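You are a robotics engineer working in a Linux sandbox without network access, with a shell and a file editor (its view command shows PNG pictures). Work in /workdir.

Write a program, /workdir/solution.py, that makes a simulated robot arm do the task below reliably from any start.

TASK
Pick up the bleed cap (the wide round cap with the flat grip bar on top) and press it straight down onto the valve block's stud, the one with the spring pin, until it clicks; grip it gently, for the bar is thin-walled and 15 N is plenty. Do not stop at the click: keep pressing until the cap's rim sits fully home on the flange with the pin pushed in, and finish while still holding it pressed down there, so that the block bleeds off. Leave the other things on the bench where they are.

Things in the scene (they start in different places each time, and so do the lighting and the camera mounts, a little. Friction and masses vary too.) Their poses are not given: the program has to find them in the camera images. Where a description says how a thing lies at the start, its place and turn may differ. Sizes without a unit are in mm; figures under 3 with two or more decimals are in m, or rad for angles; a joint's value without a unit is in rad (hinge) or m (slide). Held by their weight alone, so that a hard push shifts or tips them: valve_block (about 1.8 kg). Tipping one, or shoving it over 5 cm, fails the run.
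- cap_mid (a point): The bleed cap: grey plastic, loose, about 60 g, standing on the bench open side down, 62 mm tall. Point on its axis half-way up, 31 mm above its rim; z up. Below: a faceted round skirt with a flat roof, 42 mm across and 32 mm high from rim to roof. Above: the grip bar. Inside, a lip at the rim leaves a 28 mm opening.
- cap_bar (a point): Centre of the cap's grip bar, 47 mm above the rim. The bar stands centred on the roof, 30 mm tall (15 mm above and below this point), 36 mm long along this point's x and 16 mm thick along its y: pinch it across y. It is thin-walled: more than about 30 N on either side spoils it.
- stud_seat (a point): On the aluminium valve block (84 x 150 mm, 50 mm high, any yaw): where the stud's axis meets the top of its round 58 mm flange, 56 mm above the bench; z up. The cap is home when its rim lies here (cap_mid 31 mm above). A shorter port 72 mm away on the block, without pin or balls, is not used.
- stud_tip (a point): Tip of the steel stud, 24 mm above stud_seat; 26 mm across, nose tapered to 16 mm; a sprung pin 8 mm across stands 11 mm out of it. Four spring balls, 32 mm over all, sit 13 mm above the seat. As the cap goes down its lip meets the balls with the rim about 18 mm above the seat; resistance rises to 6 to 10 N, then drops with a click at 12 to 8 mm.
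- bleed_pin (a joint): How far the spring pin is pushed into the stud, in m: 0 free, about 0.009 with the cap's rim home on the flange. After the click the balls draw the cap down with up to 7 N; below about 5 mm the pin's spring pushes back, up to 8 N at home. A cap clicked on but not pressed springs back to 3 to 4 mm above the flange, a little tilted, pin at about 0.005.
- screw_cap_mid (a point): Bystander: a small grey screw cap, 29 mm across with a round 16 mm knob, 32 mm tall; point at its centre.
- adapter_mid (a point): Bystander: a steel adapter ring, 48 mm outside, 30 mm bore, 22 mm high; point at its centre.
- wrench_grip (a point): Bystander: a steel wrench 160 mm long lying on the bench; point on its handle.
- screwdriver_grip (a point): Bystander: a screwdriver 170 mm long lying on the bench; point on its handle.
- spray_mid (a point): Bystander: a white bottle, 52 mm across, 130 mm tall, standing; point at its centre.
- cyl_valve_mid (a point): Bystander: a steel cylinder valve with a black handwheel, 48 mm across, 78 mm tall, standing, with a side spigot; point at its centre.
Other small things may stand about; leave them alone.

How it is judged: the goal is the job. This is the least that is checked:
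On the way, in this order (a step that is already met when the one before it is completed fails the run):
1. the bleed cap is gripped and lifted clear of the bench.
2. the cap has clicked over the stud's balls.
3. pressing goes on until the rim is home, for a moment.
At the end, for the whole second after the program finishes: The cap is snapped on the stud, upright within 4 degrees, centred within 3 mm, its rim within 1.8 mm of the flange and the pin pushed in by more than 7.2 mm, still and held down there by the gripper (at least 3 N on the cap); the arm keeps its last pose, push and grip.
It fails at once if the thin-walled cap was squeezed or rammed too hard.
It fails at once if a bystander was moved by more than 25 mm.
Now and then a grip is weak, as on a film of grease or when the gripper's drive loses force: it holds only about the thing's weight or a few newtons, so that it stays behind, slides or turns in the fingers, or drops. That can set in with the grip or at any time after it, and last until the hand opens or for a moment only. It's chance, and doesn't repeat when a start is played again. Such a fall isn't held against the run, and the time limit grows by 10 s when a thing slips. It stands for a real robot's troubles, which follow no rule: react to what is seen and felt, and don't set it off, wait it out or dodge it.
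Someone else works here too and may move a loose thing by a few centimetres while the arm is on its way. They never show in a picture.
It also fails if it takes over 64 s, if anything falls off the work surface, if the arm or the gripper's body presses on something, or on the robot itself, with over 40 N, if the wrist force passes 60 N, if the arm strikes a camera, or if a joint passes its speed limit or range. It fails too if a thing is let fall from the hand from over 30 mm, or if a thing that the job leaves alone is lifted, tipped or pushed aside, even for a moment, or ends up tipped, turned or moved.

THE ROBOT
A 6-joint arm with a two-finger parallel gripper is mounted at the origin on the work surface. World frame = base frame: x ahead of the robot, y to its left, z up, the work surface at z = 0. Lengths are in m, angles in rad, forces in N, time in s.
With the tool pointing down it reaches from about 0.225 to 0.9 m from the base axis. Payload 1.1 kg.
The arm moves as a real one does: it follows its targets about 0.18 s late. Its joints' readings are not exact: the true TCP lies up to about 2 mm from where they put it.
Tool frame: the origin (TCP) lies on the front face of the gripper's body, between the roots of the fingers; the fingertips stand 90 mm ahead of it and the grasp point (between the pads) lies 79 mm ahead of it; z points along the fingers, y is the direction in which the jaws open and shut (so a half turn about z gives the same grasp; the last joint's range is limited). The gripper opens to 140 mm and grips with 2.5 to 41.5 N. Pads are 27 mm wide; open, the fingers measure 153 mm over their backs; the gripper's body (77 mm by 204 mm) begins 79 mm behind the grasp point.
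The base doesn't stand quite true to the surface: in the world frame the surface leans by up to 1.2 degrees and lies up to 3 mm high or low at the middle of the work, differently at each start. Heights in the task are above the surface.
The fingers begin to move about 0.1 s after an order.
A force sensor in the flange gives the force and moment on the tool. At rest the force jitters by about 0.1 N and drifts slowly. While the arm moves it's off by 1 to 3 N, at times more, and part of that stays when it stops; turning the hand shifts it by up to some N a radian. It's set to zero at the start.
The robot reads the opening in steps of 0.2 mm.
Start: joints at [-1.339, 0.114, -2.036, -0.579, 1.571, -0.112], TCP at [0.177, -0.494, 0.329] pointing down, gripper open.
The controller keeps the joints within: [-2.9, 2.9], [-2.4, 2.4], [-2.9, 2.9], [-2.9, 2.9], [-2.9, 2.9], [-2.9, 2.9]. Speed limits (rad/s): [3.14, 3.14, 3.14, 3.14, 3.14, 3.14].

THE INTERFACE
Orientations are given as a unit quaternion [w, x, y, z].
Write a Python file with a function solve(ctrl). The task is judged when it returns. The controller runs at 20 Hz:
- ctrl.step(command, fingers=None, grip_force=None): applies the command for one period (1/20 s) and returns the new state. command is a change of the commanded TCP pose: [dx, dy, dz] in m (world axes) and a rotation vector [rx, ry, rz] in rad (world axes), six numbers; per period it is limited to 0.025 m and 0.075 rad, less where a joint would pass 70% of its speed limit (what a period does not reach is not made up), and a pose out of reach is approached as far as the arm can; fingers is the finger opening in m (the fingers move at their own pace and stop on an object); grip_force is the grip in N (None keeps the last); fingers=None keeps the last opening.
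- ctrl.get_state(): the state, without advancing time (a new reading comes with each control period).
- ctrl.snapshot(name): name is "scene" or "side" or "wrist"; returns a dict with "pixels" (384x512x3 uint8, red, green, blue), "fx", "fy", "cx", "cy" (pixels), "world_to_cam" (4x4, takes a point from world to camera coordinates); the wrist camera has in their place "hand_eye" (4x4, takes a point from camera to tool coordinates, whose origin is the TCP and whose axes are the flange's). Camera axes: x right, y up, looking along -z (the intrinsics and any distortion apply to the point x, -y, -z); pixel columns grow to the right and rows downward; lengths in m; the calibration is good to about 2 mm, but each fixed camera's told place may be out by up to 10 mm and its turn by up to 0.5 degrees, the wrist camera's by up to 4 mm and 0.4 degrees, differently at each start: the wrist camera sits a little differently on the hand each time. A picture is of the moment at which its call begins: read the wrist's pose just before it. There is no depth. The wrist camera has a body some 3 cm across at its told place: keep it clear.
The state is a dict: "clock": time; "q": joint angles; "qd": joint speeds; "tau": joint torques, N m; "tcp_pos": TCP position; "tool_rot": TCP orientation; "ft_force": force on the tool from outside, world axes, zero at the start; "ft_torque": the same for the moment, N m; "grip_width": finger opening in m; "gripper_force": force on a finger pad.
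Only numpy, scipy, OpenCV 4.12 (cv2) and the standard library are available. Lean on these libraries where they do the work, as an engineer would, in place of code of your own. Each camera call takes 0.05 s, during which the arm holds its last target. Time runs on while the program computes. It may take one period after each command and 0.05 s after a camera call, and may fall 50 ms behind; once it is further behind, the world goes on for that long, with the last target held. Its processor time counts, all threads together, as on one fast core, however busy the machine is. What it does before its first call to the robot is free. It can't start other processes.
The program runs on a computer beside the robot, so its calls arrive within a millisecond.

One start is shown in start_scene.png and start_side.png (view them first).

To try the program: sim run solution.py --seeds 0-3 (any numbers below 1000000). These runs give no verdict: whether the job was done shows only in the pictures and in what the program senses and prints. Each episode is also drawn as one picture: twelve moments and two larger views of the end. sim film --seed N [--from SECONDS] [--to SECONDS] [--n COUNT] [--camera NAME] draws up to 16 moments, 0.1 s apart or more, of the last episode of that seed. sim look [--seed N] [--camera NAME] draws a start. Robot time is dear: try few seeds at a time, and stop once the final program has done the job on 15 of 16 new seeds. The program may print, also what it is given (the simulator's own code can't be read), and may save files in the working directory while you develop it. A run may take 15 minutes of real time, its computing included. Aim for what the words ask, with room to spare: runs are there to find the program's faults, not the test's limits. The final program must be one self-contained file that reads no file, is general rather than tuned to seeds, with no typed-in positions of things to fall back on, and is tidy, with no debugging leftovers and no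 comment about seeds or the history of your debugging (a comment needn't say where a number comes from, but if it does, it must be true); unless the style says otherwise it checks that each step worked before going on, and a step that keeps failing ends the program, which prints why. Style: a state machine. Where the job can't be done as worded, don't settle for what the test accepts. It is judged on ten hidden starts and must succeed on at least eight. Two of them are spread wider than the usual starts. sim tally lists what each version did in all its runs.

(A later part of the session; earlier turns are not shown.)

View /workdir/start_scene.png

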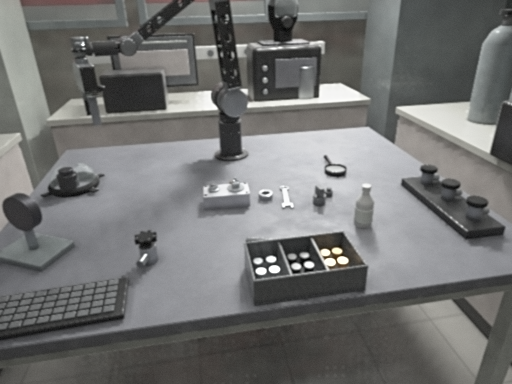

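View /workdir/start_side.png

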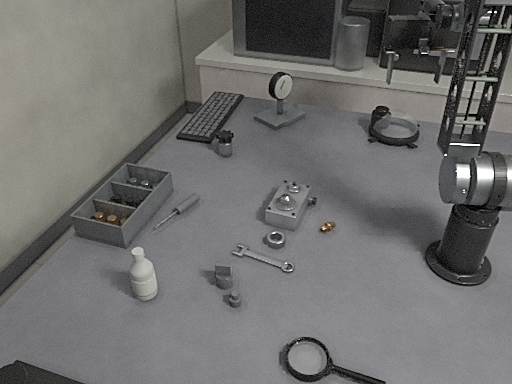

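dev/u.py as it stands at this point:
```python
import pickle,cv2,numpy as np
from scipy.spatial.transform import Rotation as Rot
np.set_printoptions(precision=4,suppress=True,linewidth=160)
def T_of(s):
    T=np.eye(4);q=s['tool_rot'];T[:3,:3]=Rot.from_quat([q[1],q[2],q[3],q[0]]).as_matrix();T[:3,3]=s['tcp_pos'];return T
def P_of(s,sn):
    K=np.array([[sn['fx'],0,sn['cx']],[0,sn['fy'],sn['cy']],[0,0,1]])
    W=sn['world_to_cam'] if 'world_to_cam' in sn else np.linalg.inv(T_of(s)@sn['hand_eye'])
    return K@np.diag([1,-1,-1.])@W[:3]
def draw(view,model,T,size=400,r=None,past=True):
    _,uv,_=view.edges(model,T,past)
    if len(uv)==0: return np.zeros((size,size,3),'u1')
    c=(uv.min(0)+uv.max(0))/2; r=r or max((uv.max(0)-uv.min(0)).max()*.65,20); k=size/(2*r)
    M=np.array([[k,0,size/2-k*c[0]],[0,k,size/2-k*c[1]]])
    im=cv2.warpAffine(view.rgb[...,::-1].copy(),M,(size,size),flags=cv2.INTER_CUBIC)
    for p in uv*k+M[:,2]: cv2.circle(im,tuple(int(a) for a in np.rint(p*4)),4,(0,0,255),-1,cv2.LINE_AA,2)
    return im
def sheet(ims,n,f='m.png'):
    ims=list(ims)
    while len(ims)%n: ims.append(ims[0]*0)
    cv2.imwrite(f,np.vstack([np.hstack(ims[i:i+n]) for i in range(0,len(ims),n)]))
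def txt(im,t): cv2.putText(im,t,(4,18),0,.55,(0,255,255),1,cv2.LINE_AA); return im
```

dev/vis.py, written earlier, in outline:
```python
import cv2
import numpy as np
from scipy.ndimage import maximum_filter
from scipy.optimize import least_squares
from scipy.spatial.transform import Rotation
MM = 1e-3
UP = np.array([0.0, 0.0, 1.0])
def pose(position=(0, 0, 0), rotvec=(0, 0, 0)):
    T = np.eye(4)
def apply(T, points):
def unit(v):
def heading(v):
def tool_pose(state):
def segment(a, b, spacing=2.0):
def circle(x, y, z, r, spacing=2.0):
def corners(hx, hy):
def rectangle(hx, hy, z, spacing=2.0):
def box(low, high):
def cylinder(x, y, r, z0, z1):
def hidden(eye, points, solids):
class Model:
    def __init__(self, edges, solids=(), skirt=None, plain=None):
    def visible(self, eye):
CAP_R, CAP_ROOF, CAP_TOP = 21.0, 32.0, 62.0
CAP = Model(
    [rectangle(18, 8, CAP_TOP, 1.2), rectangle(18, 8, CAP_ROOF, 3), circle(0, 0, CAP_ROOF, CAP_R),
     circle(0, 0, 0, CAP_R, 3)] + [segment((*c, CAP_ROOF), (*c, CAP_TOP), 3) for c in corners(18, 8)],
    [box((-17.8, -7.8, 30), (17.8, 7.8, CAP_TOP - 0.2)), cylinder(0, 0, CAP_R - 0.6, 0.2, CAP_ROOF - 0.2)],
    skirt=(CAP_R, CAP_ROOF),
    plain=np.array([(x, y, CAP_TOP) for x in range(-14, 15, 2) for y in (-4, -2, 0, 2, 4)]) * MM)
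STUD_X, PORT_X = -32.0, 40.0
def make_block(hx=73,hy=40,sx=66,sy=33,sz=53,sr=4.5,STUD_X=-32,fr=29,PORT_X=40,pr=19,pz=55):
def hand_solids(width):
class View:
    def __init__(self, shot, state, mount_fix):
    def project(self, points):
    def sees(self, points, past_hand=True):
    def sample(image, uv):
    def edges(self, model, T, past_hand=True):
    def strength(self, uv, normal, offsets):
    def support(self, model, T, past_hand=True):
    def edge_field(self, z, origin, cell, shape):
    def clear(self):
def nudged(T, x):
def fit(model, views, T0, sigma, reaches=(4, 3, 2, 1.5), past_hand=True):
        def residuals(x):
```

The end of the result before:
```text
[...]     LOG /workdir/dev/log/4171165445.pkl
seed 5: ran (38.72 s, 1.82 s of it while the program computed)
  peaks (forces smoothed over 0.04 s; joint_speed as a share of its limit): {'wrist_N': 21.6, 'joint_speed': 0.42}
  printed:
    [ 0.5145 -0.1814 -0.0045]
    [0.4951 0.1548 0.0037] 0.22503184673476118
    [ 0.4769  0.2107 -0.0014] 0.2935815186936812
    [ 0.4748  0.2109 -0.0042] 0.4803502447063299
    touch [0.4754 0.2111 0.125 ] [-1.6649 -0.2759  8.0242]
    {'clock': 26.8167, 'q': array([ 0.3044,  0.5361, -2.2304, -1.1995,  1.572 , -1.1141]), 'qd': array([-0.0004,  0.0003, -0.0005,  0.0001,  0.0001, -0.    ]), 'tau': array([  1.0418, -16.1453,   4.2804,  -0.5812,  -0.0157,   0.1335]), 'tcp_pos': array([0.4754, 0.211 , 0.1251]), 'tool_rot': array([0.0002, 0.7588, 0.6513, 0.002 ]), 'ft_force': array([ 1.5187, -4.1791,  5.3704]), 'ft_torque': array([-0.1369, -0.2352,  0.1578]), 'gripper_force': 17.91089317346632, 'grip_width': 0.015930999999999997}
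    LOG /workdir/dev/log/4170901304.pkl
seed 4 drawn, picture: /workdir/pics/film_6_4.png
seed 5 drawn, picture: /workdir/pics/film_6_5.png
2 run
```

```bash
cd /workdir/dev; cat > t3.py <<'E'
from u import *
for n,f in enumerate(['4171165445','4170901304']):
    D,L=pickle.load(open(f'log/{f}.pkl','rb'))
    sheet([d[2]['pixels'][...,::-1] for d in D[6:]],4,f'../m{n}.png')
    for c,k,s in L[-75::2]: print(round(s['clock'],2),c[2],s['tcp_pos'],s['ft_force'].round(1),s['ft_torque'].round(2),round(s['gripper_force'],1))
    print()
    i=[j for j,(c,k,s) in enumerate(L) if c[2]==.001][0]
    for c,k,s in L[i-14:i+12]: print(round(s['clock'],2),c[2],s['tcp_pos'],s['ft_force'].round(1),s['grip_width'],round(s['gripper_force'],1))
E
python3 t3.py
```

View /workdir/m0.png

View /workdir/m1.png

```text
34.99 -0.0005 [ 0.6137 -0.1002  0.2211] [ 3.3 -1.2 -0.4] [-0.01 -0.1   0.03] 14.9
35.09 -0.0005 [ 0.6136 -0.1002  0.22  ] [ 3.4 -1.1 -0.3] [-0.02 -0.1   0.04] 14.9
35.19 -0.0005 [ 0.6135 -0.1002  0.2189] [ 3.1 -1.1 -0.3] [-0.02 -0.1   0.03] 14.9
35.29 -0.0005 [ 0.6135 -0.1002  0.2179] [ 3.2 -1.1 -0.4] [-0.02 -0.1   0.03] 14.9
35.39 -0.0005 [ 0.6135 -0.1001  0.2169] [ 2.8 -1.1 -0.4] [-0.03 -0.11  0.03] 14.9
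35.49 -0.0005 [ 0.6134 -0.1002  0.2159] [ 3.  -0.7 -0.5] [-0.01 -0.1   0.03] 14.9
35.59 -0.0005 [ 0.6134 -0.1002  0.2148] [ 3.1 -1.  -0.6] [-0.02 -0.09  0.03] 14.9
35.69 -0.0005 [ 0.6134 -0.1002  0.2138] [ 3.1 -1.  -0.6] [-0.01 -0.1   0.03] 14.9
35.79 -0.0005 [ 0.6134 -0.1002  0.2128] [ 3.4 -0.7 -0.5] [-0.01 -0.1   0.02] 14.9
35.89 -0.0005 [ 0.6134 -0.1002  0.2118] [ 3.3 -0.9 -0.3] [-0.   -0.1   0.03] 14.9
35.99 -0.0005 [ 0.6134 -0.1002  0.2108] [ 3.2 -1.2 -0.3] [-0.01 -0.1   0.03] 14.9
36.09 -0.0005 [ 0.6134 -0.1002  0.2098] [ 3.  -0.3 -0.4] [-0.   -0.1   0.03] 14.9
36.19 -0.0005 [ 0.6134 -0.1002  0.2088] [ 3.5 -0.7 -0.7] [-0.02 -0.11  0.04] 14.9
36.29 -0.0005 [ 0.6134 -0.1002  0.2078] [ 3.4 -0.7 -0.1] [-0.   -0.1   0.03] 14.9
36.39 -0.0005 [ 0.6134 -0.1002  0.2068] [ 3.1 -0.8 -0.5] [-0.01 -0.11  0.04] 14.9
36.49 -0.0005 [ 0.6134 -0.1002  0.2058] [ 3.2 -1.1 -0.5] [-0.01 -0.11  0.03] 14.9
36.59 -0.0005 [ 0.6134 -0.1002  0.2048] [ 3.1 -1.  -0.4] [-0.01 -0.1   0.03] 14.9
36.69 -0.0005 [ 0.6134 -0.1002  0.2038] [ 3.1 -0.8 -0.4] [-0.01 -0.11  0.03] 14.9
36.79 -0.0005 [ 0.6134 -0.1002  0.2028] [ 3.1 -0.9 -0.3] [-0.01 -0.1   0.02] 14.9
36.89 -0.0005 [ 0.6134 -0.1002  0.2018] [ 3.3 -0.9 -0.7] [-0.02 -0.1   0.03] 14.9
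36.99 -0.0005 [ 0.6134 -0.1002  0.2009] [ 3.5 -1.2 -0.7] [-0.02 -0.11  0.03] 14.9
37.09 -0.0005 [ 0.6135 -0.1002  0.2   ] [ 2.2 -1.1  1. ] [-0.03  0.29  0.02] 14.8
37.19 -0.0005 [ 0.6135 -0.1003  0.1994] [ 0.6 -1.3  3.6] [-0.07  0.67  0.03] 15.0
37.29 -0.0005 [ 0.6136 -0.1004  0.1988] [-1.9 -0.8  7.6] [0.03 1.15 0.02] 16.0
37.39 -0.0005 [ 0.6138 -0.1004  0.1983] [-1.  -0.4  7.6] [0.05 1.04 0.02] 16.9
37.49 -0.0005 [ 0.6141 -0.1005  0.1978] [-1.9 -1.   9.8] [-0.02  1.24  0.02] 17.0
37.59 -0.0005 [ 0.6143 -0.1006  0.1972] [-2.2 -0.6 10.2] [-0.03  1.23  0.02] 17.0
37.69 -0.0005 [ 0.6146 -0.1006  0.1966] [-2.  -0.6 11.3] [0.05 1.26 0.02] 17.0
37.79 0 [ 0.6147 -0.1007  0.1959] [-2.  -0.8 10.8] [0.03 1.21 0.02] 17.0
37.89 0 [ 0.6146 -0.1006  0.195 ] [-1.1 -1.3  8.9] [-0.05  0.96  0.02] 16.7
37.99 0 [ 0.6145 -0.1006  0.1945] [-0.4 -1.6  7.5] [-0.11  0.77  0.03] 16.6
38.09 0 [ 0.6144 -0.1006  0.1943] [-0.2 -1.7  7.6] [-0.13  0.7   0.03] 16.5
38.19 0 [ 0.6144 -0.1006  0.1941] [-0.1 -2.   6.5] [-0.15  0.63  0.03] 16.4
38.29 0 [ 0.6144 -0.1006  0.194 ] [ 0.7 -1.8  6.1] [-0.19  0.52  0.04] 16.4
38.39 0 [ 0.6144 -0.1006  0.194 ] [ 0.6 -2.   6.2] [-0.19  0.53  0.03] 16.4
38.49 0 [ 0.6144 -0.1006  0.194 ] [ 0.5 -1.9  6.5] [-0.18  0.53  0.03] 16.4
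38.59 0 [ 0.6144 -0.1006  0.194 ] [ 0.8 -2.1  6.5] [-0.18  0.53  0.03] 16.4
38.69 0 [ 0.6144 -0.1006  0.194 ] [ 0.5 -1.9  6.4] [-0.2   0.53  0.03] 16.4

27.84 -0.0004 [0.5194 0.0161 0.1281] [-0.3  0.7  0.6] 0.020943 0.0
27.89 -0.0004 [0.5194 0.0161 0.1278] [-0.3  1.1  0.6] 0.020943 0.0
27.94 -0.0004 [0.5194 0.0161 0.1273] [-0.3  0.8  0.4] 0.020943 0.0
27.99 -0.0004 [0.5194 0.0161 0.127 ] [-0.7  0.7  0.3] 0.020943 0.0
28.04 -0.0004 [0.5194 0.0161 0.1266] [-0.5  0.9  0.1] 0.020943 0.0
28.09 -0.0004 [0.5194 0.0161 0.1262] [-0.5  1.2  0.2] 0.020943 0.0
28.14 -0.0004 [0.5194 0.0161 0.1258] [-0.3  1.   0.1] 0.020943 0.0
28.19 -0.0004 [0.5196 0.0161 0.1257] [-1.5  1.2  5.3] 0.020943 2.8
28.24 0 [0.5198 0.016  0.1256] [-2.1  1.   7.1] 0.020943 3.5
28.29 0 [0.52   0.016  0.1257] [-2.4  0.9  8.9] 0.020943 4.4
28.34 0 [0.5201 0.016  0.1256] [-2.5  0.8  9.7] 0.020943 4.8
28.39 0 [0.5201 0.016  0.1256] [-2.6  0.8 10.2] 0.020943 4.9
28.44 0 [0.5202 0.016  0.1257] [-2.6  1.  10. ] 0.020943 5.0
28.49 0 [0.5202 0.016  0.1256] [-2.6  0.9 10.3] 0.020943 5.0
28.59 0.001 [0.5202 0.016  0.1257] [-2.7  0.9 10.5] 0.020943 5.1
28.64 0 [0.5202 0.016  0.1256] [-2.9  0.8 10.6] 0.020943 5.1
28.69 0 [0.5202 0.016  0.1257] [-2.8  0.7 10.6] 0.020943 5.1
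28.74 0 [0.5203 0.016  0.1257] [ 1.4 -0.8  6.8] 0.016288999999999998 2.6
28.79 0 [0.5203 0.016  0.1257] [0.  0.6 6.7] 0.015930999999999997 15.3
28.84 0 [0.5203 0.016  0.1257] [-0.2  0.5  7. ] 0.015930999999999997 15.3
28.89 0 [0.5203 0.016  0.1257] [-0.3  0.6  7.1] 0.015930999999999997 15.3
28.94 0 [0.5203 0.016  0.1257] [-0.2  0.4  7.1] 0.015930999999999997 15.3
28.99 0 [0.5203 0.016  0.1257] [-0.3  0.6  7.1] 0.015930999999999997 15.3
29.04 0 [0.5203 0.016  0.1257] [-0.2  0.5  7.2] 0.015930999999999997 15.3
29.09 0 [0.5203 0.016  0.1257] [-0.1  0.5  7. ] 0.015930999999999997 15.3
29.14 0 [0.5203 0.016  0.1257] [0.2 0.6 6.9] 0.015930999999999997 15.2
33.62 -0.0005 [ 0.5234 -0.1531  0.2002] [-1.4 -2.3 -0.8] [-0.12  0.08  0.1 ] 17.4
33.72 -0.0005 [ 0.5234 -0.1531  0.1992] [-1.1 -2.5 -0.5] [-0.13  0.08  0.1 ] 17.4
33.82 -0.0005 [ 0.5234 -0.1531  0.1982] [-1.1 -2.7 -0.6] [-0.12  0.06  0.09] 17.4
33.92 -0.0005 [ 0.5234 -0.1531  0.1972] [-1.2 -2.5 -0.6] [-0.11  0.06  0.09] 17.4
34.02 -0.0005 [ 0.5233 -0.1531  0.1962] [-1.2 -2.1  0.3] [-0.09  0.09  0.09] 17.4
34.12 -0.0005 [ 0.5234 -0.1531  0.1952] [-1.6 -1.7  0.1] [-0.1   0.1   0.09] 17.4
34.22 -0.0005 [ 0.5234 -0.1532  0.1946] [-4.6 -1.   6.5] [0.15 1.03 0.08] 16.7
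34.32 -0.0005 [ 0.5236 -0.1533  0.1941] [-4.5 -0.9  6.7] [0.22 0.96 0.08] 15.0
34.42 -0.0005 [ 0.5238 -0.1534  0.1936] [-5.6 -0.8  8.3] [0.26 1.19 0.09] 17.4
34.52 -0.0005 [ 0.5238 -0.1534  0.1926] [-5.5 -1.1  8.1] [0.2  1.18 0.09] 17.3
34.62 -0.0005 [ 0.5237 -0.1534  0.1914] [-5.5 -1.   8.5] [0.17 1.18 0.09] 17.2
34.72 -0.0005 [ 0.5241 -0.1535  0.191 ] [-6.1 -0.5 10.6] [0.25 1.26 0.08] 17.4
34.82 -0.0005 [ 0.5244 -0.1537  0.1906] [-5.9 -0.9 11.2] [0.24 1.26 0.1 ] 17.4
34.92 -0.0005 [ 0.5245 -0.1537  0.1896] [-5.7 -1.  10.3] [0.19 1.19 0.09] 17.3
35.02 -0.0005 [ 0.5244 -0.1536  0.1884] [-4.6 -1.   7.6] [0.04 0.91 0.1 ] 17.0
35.12 -0.0005 [ 0.5241 -0.1536  0.1868] [-2.9 -1.8  3.8] [-0.16  0.45  0.1 ] 16.5
35.22 -0.0005 [ 0.524  -0.1535  0.1851] [-0.2 -3.6 -0.3] [-0.43 -0.12  0.1 ] 16.0
35.32 -0.0005 [ 0.5238 -0.1534  0.1835] [ 0.7 -3.7 -0.6] [-0.53 -0.4   0.1 ] 15.9
35.42 -0.0005 [ 0.5235 -0.1533  0.1821] [ 1.  -3.2 -2. ] [-0.42 -0.41  0.09] 15.8
35.52 -0.0005 [ 0.5232 -0.1531  0.1808] [-0.2 -3.3 -0.8] [-0.4  -0.2   0.09] 16.0
35.62 -0.0005 [ 0.5233 -0.1532  0.1803] [-2.2 -2.7  2.4] [-0.25  0.23  0.09] 16.3
35.72 -0.0005 [ 0.5234 -0.1532  0.1797] [-2.6 -2.1  3.7] [-0.12  0.31  0.09] 16.3
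35.82 -0.0005 [ 0.5236 -0.1532  0.1788] [-2.4 -2.   4.1] [-0.06  0.3   0.1 ] 16.4
35.92 -0.0005 [ 0.5236 -0.1532  0.1778] [-2.3 -1.5  4.7] [-0.02  0.31  0.09] 16.4
36.02 -0.0005 [ 0.5236 -0.1532  0.1767] [-2.2 -1.4  5.2] [0.04 0.32 0.09] 16.4
36.12 -0.0005 [ 0.5237 -0.1532  0.1757] [-2.1 -1.2  5.9] [0.05 0.35 0.08] 16.5
36.22 -0.0005 [ 0.5239 -0.1533  0.1751] [-2.8 -1.6  9.8] [0.1 0.5 0.1] 16.7
36.32 -0.0005 [ 0.5243 -0.1535  0.175 ] [-7.6  0.1 17.6] [0.56 1.6  0.1 ] 17.8
36.42 0 [ 0.5247 -0.1536  0.175 ] [-7.4  0.1 19. ] [0.6  1.58 0.06] 18.0
36.52 0 [ 0.5249 -0.1537  0.175 ] [-7.8  0.1 20.7] [0.66 1.63 0.05] 18.2
36.62 0 [ 0.5249 -0.1537  0.175 ] [-7.9  0.2 20.5] [0.66 1.66 0.05] 18.3
36.72 0 [ 0.525  -0.1537  0.175 ] [-8.   0.1 20.6] [0.67 1.66 0.04] 18.3
36.82 0 [ 0.525  -0.1537  0.175 ] [-7.7 -0.1 20.6] [0.67 1.66 0.05] 18.3
36.92 0 [ 0.525  -0.1537  0.175 ] [-7.7 -0.  20.6] [0.66 1.65 0.05] 18.3
37.02 0 [ 0.525  -0.1537  0.175 ] [-7.8  0.1 20.5] [0.68 1.66 0.05] 18.3
37.12 0 [ 0.525  -0.1537  0.175 ] [-7.8 -0.  20.6] [0.67 1.66 0.05] 18.3
37.22 0 [ 0.525  -0.1537  0.175 ] [-7.8  0.1 20.7] [0.66 1.65 0.05] 18.3
37.32 0 [ 0.525  -0.1537  0.175 ] [-7.7 -0.  20.4] [0.67 1.66 0.04] 18.3

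25.27 -0.0004 [0.4748 0.2108 0.1278] [ 0.7 -4.5  0.2] 0.020943 0.0
25.32 -0.0004 [0.4748 0.2108 0.1274] [ 0.5 -4.6  0. ] 0.020943 0.0
25.37 -0.0004 [0.4748 0.2108 0.127 ] [ 0.6 -4.5  0.3] 0.020943 0.0
25.42 -0.0004 [0.4748 0.2108 0.1267] [ 0.2 -4.4  0.5] 0.020943 0.0
25.47 -0.0004 [0.4748 0.2108 0.1263] [ 0.7 -4.5  0.1] 0.020943 0.0
25.52 -0.0004 [0.4748 0.2108 0.1259] [ 0.5 -4.3  0. ] 0.020943 0.0
25.57 -0.0004 [0.4748 0.2108 0.1255] [ 0.6 -4.3  0.3] 0.020943 0.0
25.62 -0.0004 [0.4748 0.2108 0.1251] [-0.8 -4.8  3.1] 0.020943 1.6
25.67 0 [0.4751 0.2109 0.1251] [-0.3 -4.9  5.1] 0.020943 2.3
25.72 0 [0.4752 0.211  0.1251] [-0.5 -4.9  7.2] 0.020943 3.4
25.77 0 [0.4753 0.211  0.1251] [-0.8 -5.   7.7] 0.020943 3.7
25.82 0 [0.4754 0.211  0.125 ] [-1.3 -5.1  7.9] 0.020943 3.8
25.87 0 [0.4754 0.211  0.125 ] [-1.2 -5.2  8.1] 0.020943 3.9
25.92 0 [0.4754 0.2111 0.125 ] [-1.3 -5.2  8.1] 0.020943 3.9
26.02 0.001 [0.4754 0.2111 0.125 ] [-1.3 -5.   8.2] 0.020943 4.0
26.07 0 [0.4755 0.211  0.125 ] [-1.2 -5.2  8.2] 0.020943 3.9
26.12 0 [0.4755 0.2111 0.1251] [-1.2 -5.2  8.1] 0.020943 3.9
26.17 0 [0.4755 0.2111 0.1251] [ 1.1 -4.9  5.6] 0.016288999999999998 3.1
26.22 0 [0.4755 0.2111 0.1251] [ 1.4 -4.6  5.6] 0.015930999999999997 17.8
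26.27 0 [0.4755 0.2111 0.1251] [ 1.2 -4.8  5.1] 0.015930999999999997 17.8
26.32 0 [0.4755 0.2111 0.1251] [ 1.4 -4.8  5. ] 0.015930999999999997 17.8
26.37 0 [0.4755 0.2111 0.1251] [ 1.8 -4.2  5.5] 0.015930999999999997 17.8
26.42 0 [0.4755 0.2111 0.1251] [ 1.8 -4.3  5. ] 0.015930999999999997 17.8
26.47 0 [0.4754 0.2111 0.1251] [ 1.7 -4.3  5.5] 0.015930999999999997 17.9
26.52 0 [0.4754 0.211  0.1251] [ 1.6 -4.2  5.3] 0.015930999999999997 17.9
26.57 0 [0.4754 0.211  0.1251] [ 1.8 -4.2  5.6] 0.015930999999999997 17.9
```

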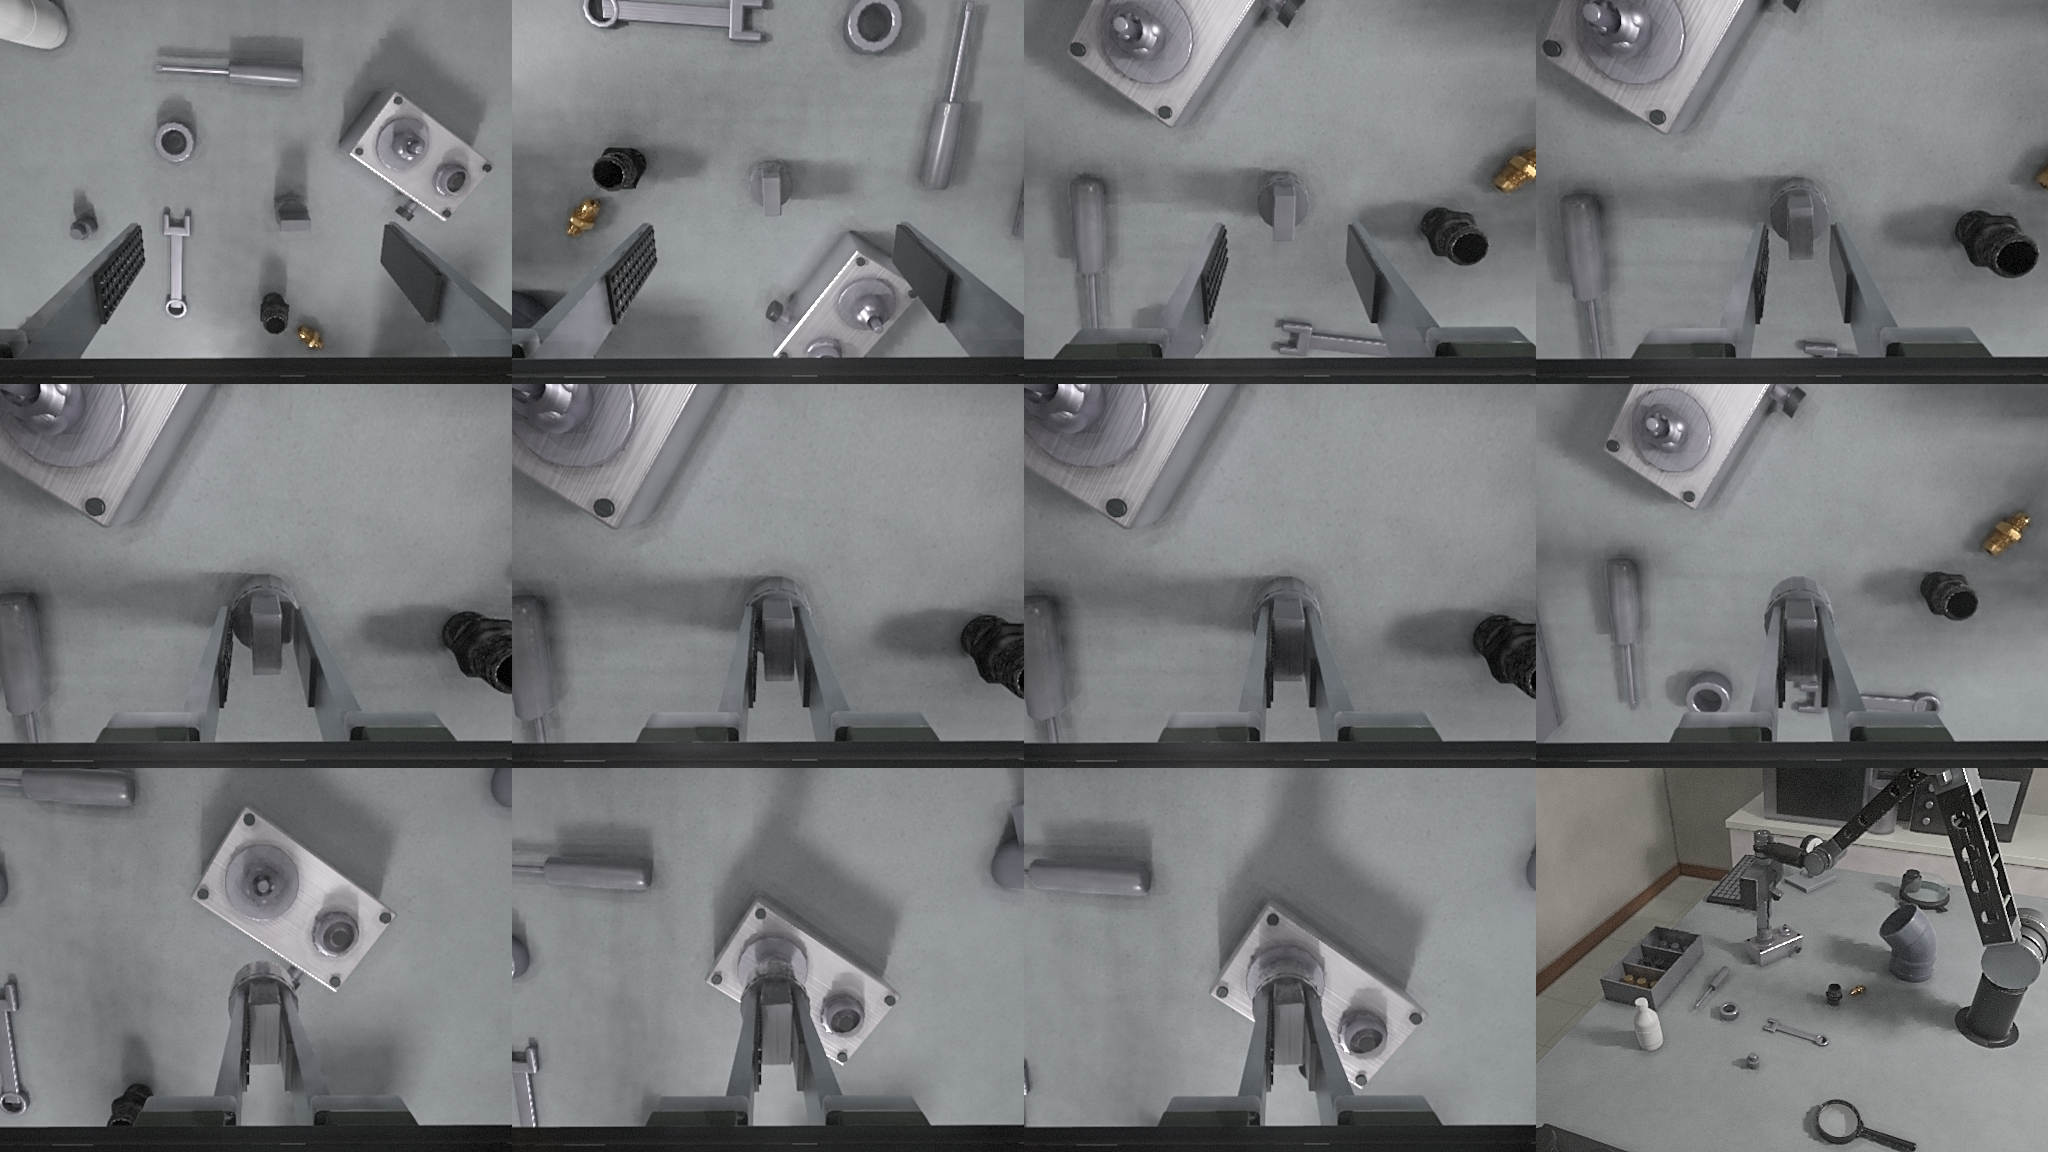

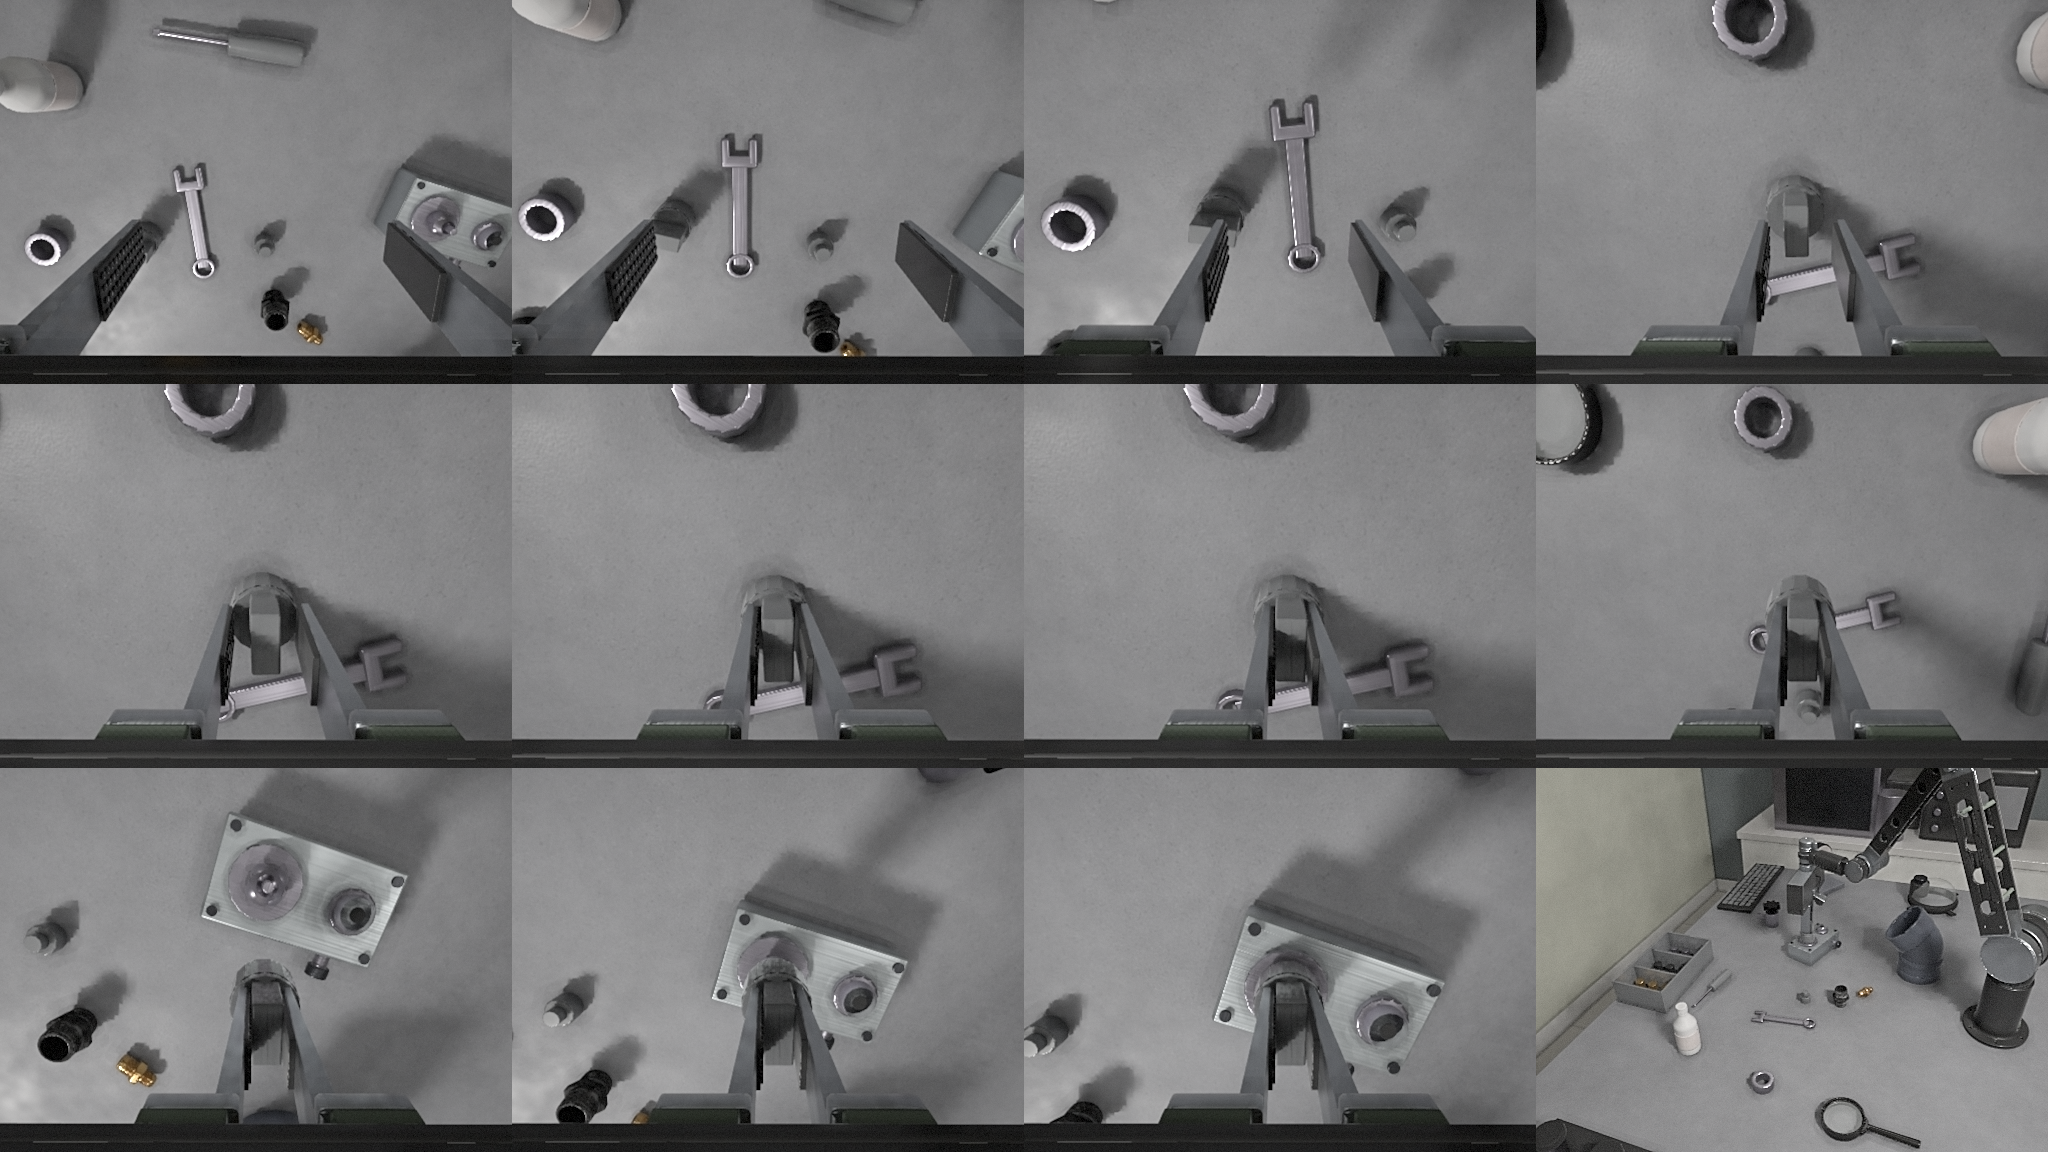

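```bash
cd /workdir/dev; cat > t4.py <<'E'
from u import *; from vis import *
import vis
def match(view,model,T,reach,past=True):
    offsets=np.arange(-reach-1,reach+1.01,.125)
    p,uv,n=view.edges(model,T,past)
    a,al=view.strength(uv,n,offsets); g=np.sqrt(np.maximum(a-.5*al,0))
    peak=(g==maximum_filter(g,(1,9)))&(np.abs(offsets)<=reach)
    m=peak*g/(g+4.5)*np.exp(-.5*(offsets/reach)**2); b=m.argmax(1)
    return p,uv+offsets[b,None]*n,n,np.sqrt(m.max(1))
if __name__=='__main__':
  I=[];out={}
  for f in ['4171165445','4170901304']:
    D,L=pickle.load(open(f'log/{f}.pkl','rb'))
    ids=[0,1,2,3,4,5,14]
    V=[View(D[i][2],D[i][1],np.eye(4)) for i in ids]; v=V[0]
    C=search(v,BLOCK_LAYERS,((.3,.8),(-.4,.2)),.003,2*np.pi,1); C+=[nudged(C[0],np.r_[0,0,0,0,0,np.pi])]
    B=max([fit(BLOCK,[v],T,[.01,.01,.005,.01,.01,.2]) for T in C],key=lambda T:v.support(BLOCK,T))
    M=[]
    for v in V:
        T=max([fit(BLOCK,[v],nudged(B,[a,b,0,0,0,0]),[.01,.01,.005,.01,.01,.2],(6,4,3,2,1.5)) for a in(-.004,0,.004) for b in (-.004,0,.004)],key=lambda T:v.support(BLOCK,T))
        print(T[:3,3],T[:3,2],v.support(BLOCK,T)); M.append(match(v,BLOCK,T,2)); I.append(draw(v,BLOCK,T,500))
    def res(x,full=0):
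        R=[];F=pose(x[:3]*MM,x[3:6]*.01);T=nudged(B,x[6:12]*[MM,MM,MM,.01,.01,.01])
        for j,(i,(p,uv,n,w)) in enumerate(zip(ids,M)):
            p=p.copy()/MM; z=p[:,2].round()
            k=z==50; p[k]*=[1+x[12]/73,1+x[13]/40,1]
            k=z==53; p[k]+=np.sign(p[k])*x[14:17]
            k=z==56; p[k,:2]=(p[k,:2]-[-32,0])*(1+x[17]/29)+[-32+x[18],0]
            k=z==55; p[k,:2]=(p[k,:2]-[40,0])*(1+x[19]/19)+[40+x[20],0]; p[k,2]+=x[21]
            sn=D[i][2];c=apply(np.linalg.inv(T_of(D[i][1])@F@sn['hand_eye']),apply(T,p*MM))
            q=np.c_[c[:,0],-c[:,1]]/-c[:,2:]; q=q*(1+x[22]*.01+x[23]*.01*(q*q).sum(1,keepdims=True))
            r=w*((q*sn['fx']+[sn['cx'],sn['cy']]+x[24+2*j:26+2*j]-uv)*n).sum(1); R.append(r)
        if full: print('rms',[np.median(abs(r)).round(2) for r in R])
        return np.r_[np.concatenate(R),x[:24]*.03,x[24:]*2]
    x=least_squares(res,np.zeros(24+14),loss='cauchy',f_scale=.5).x; res(x,1)
    print('mount',x[:6],'\nblk',x[6:12],'\nrect',x[12:14],'screw',x[14:17],'fl',x[17:19],'port',x[19:22],'f,k',x[22:24],'\n',x[24:].round(1))
    print(nudged(B,x[6:12]*[MM,MM,MM,.01,.01,.01]))
  sheet(I[1:7]+I[8:],4,'../m.png')
E
python3 t4.py
```

View /workdir/m.png

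```text
[ 0.5955 -0.1253  0.0021] [ 0.0058 -0.0148  0.9999] 0.7639352028488987
[ 0.595  -0.1259  0.0008] [ 0.0077 -0.0105  0.9999] 0.7950909231570207
[ 0.5949 -0.1264  0.0013] [0.0144 0.0024 0.9999] 0.7915043458807806
[ 0.5933 -0.1261  0.0003] [ 0.0043 -0.0063  1.    ] 0.8290047503802079
[ 0.5928 -0.126   0.    ] [ 0.0121 -0.0026  0.9999] 0.8366011430119632
[ 0.5951 -0.1277  0.    ] [ 0.0105 -0.0071  0.9999] 0.837040252400692
[ 0.5948 -0.1258  0.0006] [ 0.0119 -0.0085  0.9999] 0.8195663706750865
rms [np.float64(0.29), np.float64(0.27), np.float64(0.33), np.float64(0.29), np.float64(0.25), np.float64(0.28), np.float64(0.26)]
mount [-0.7744  0.8451 -3.4649 -0.0726  0.3888  0.15  ] 
blk [ 2.293  -0.7725 -0.8584 -0.8265 -1.2113 -0.4056] 
rect [-0.1347  0.1997] screw [ 0.0649  0.0605 -1.1877] fl [0.1377 0.0038] port [ 0.0693  0.0171 -0.4872] f,k [1.026  0.7796] 
 [-0.1 -0.2  0.1  0.  -0.   0.  -0.  -0.  -0.1 -0.   0.1 -0.  -0.   0.1]
[[-0.5574  0.8301  0.0168  0.5937]
 [-0.8302 -0.5574 -0.0027 -0.1271]
 [ 0.0071 -0.0155  0.9999  0.001 ]
 [ 0.      0.      0.      1.    ]]
[ 0.5146 -0.1812 -0.0045] [-0.0017 -0.0137  0.9999] 0.7209623146494235
[ 0.5141 -0.183  -0.0054] [-0.0007 -0.0094  1.    ] 0.8022120084367754
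[ 0.5137 -0.1836 -0.0047] [ 0.0072 -0.0052  1.    ] 0.7690682899309914
[ 0.5116 -0.1793 -0.0061] [-0.0033 -0.0122  0.9999] 0.813035035046673
[ 0.5113 -0.1797 -0.0044] [-0.0003 -0.0055  1.    ] 0.7698234239019668
[ 0.5104 -0.1857 -0.005 ] [ 0.0032 -0.0096  0.9999] 0.7803224106371277
[ 0.5138 -0.1832 -0.0062] [-0.0019 -0.0072  1.    ] 0.8168269087825821
rms [np.float64(0.31), np.float64(0.26), np.float64(0.28), np.float64(0.32), np.float64(0.28), np.float64(0.24), np.float64(0.33)]
mount [-2.46    1.0708 -2.8104  0.4492 -0.1493 -1.503 ] 
blk [ 2.08   -3.2488 -1.0695 -0.1096  0.9359  1.2318] 
rect [0.5556 0.5834] screw [ 0.675   0.3681 -1.022 ] fl [ 0.134  -0.6076] port [ 0.2767  0.4087 -1.082 ] f,k [ 0.1996 -0.6105] 
 [ 0.1 -0.1 -0.   0.  -0.1  0.1  0.  -0.  -0.1 -0.   0.   0.2  0.1 -0.4]
[[-0.2875  0.9578 -0.0026  0.5108]
 [-0.9576 -0.2875 -0.0179 -0.1824]
 [-0.0179 -0.0026  0.9998 -0.0055]
 [ 0.      0.      0.      1.    ]]
```

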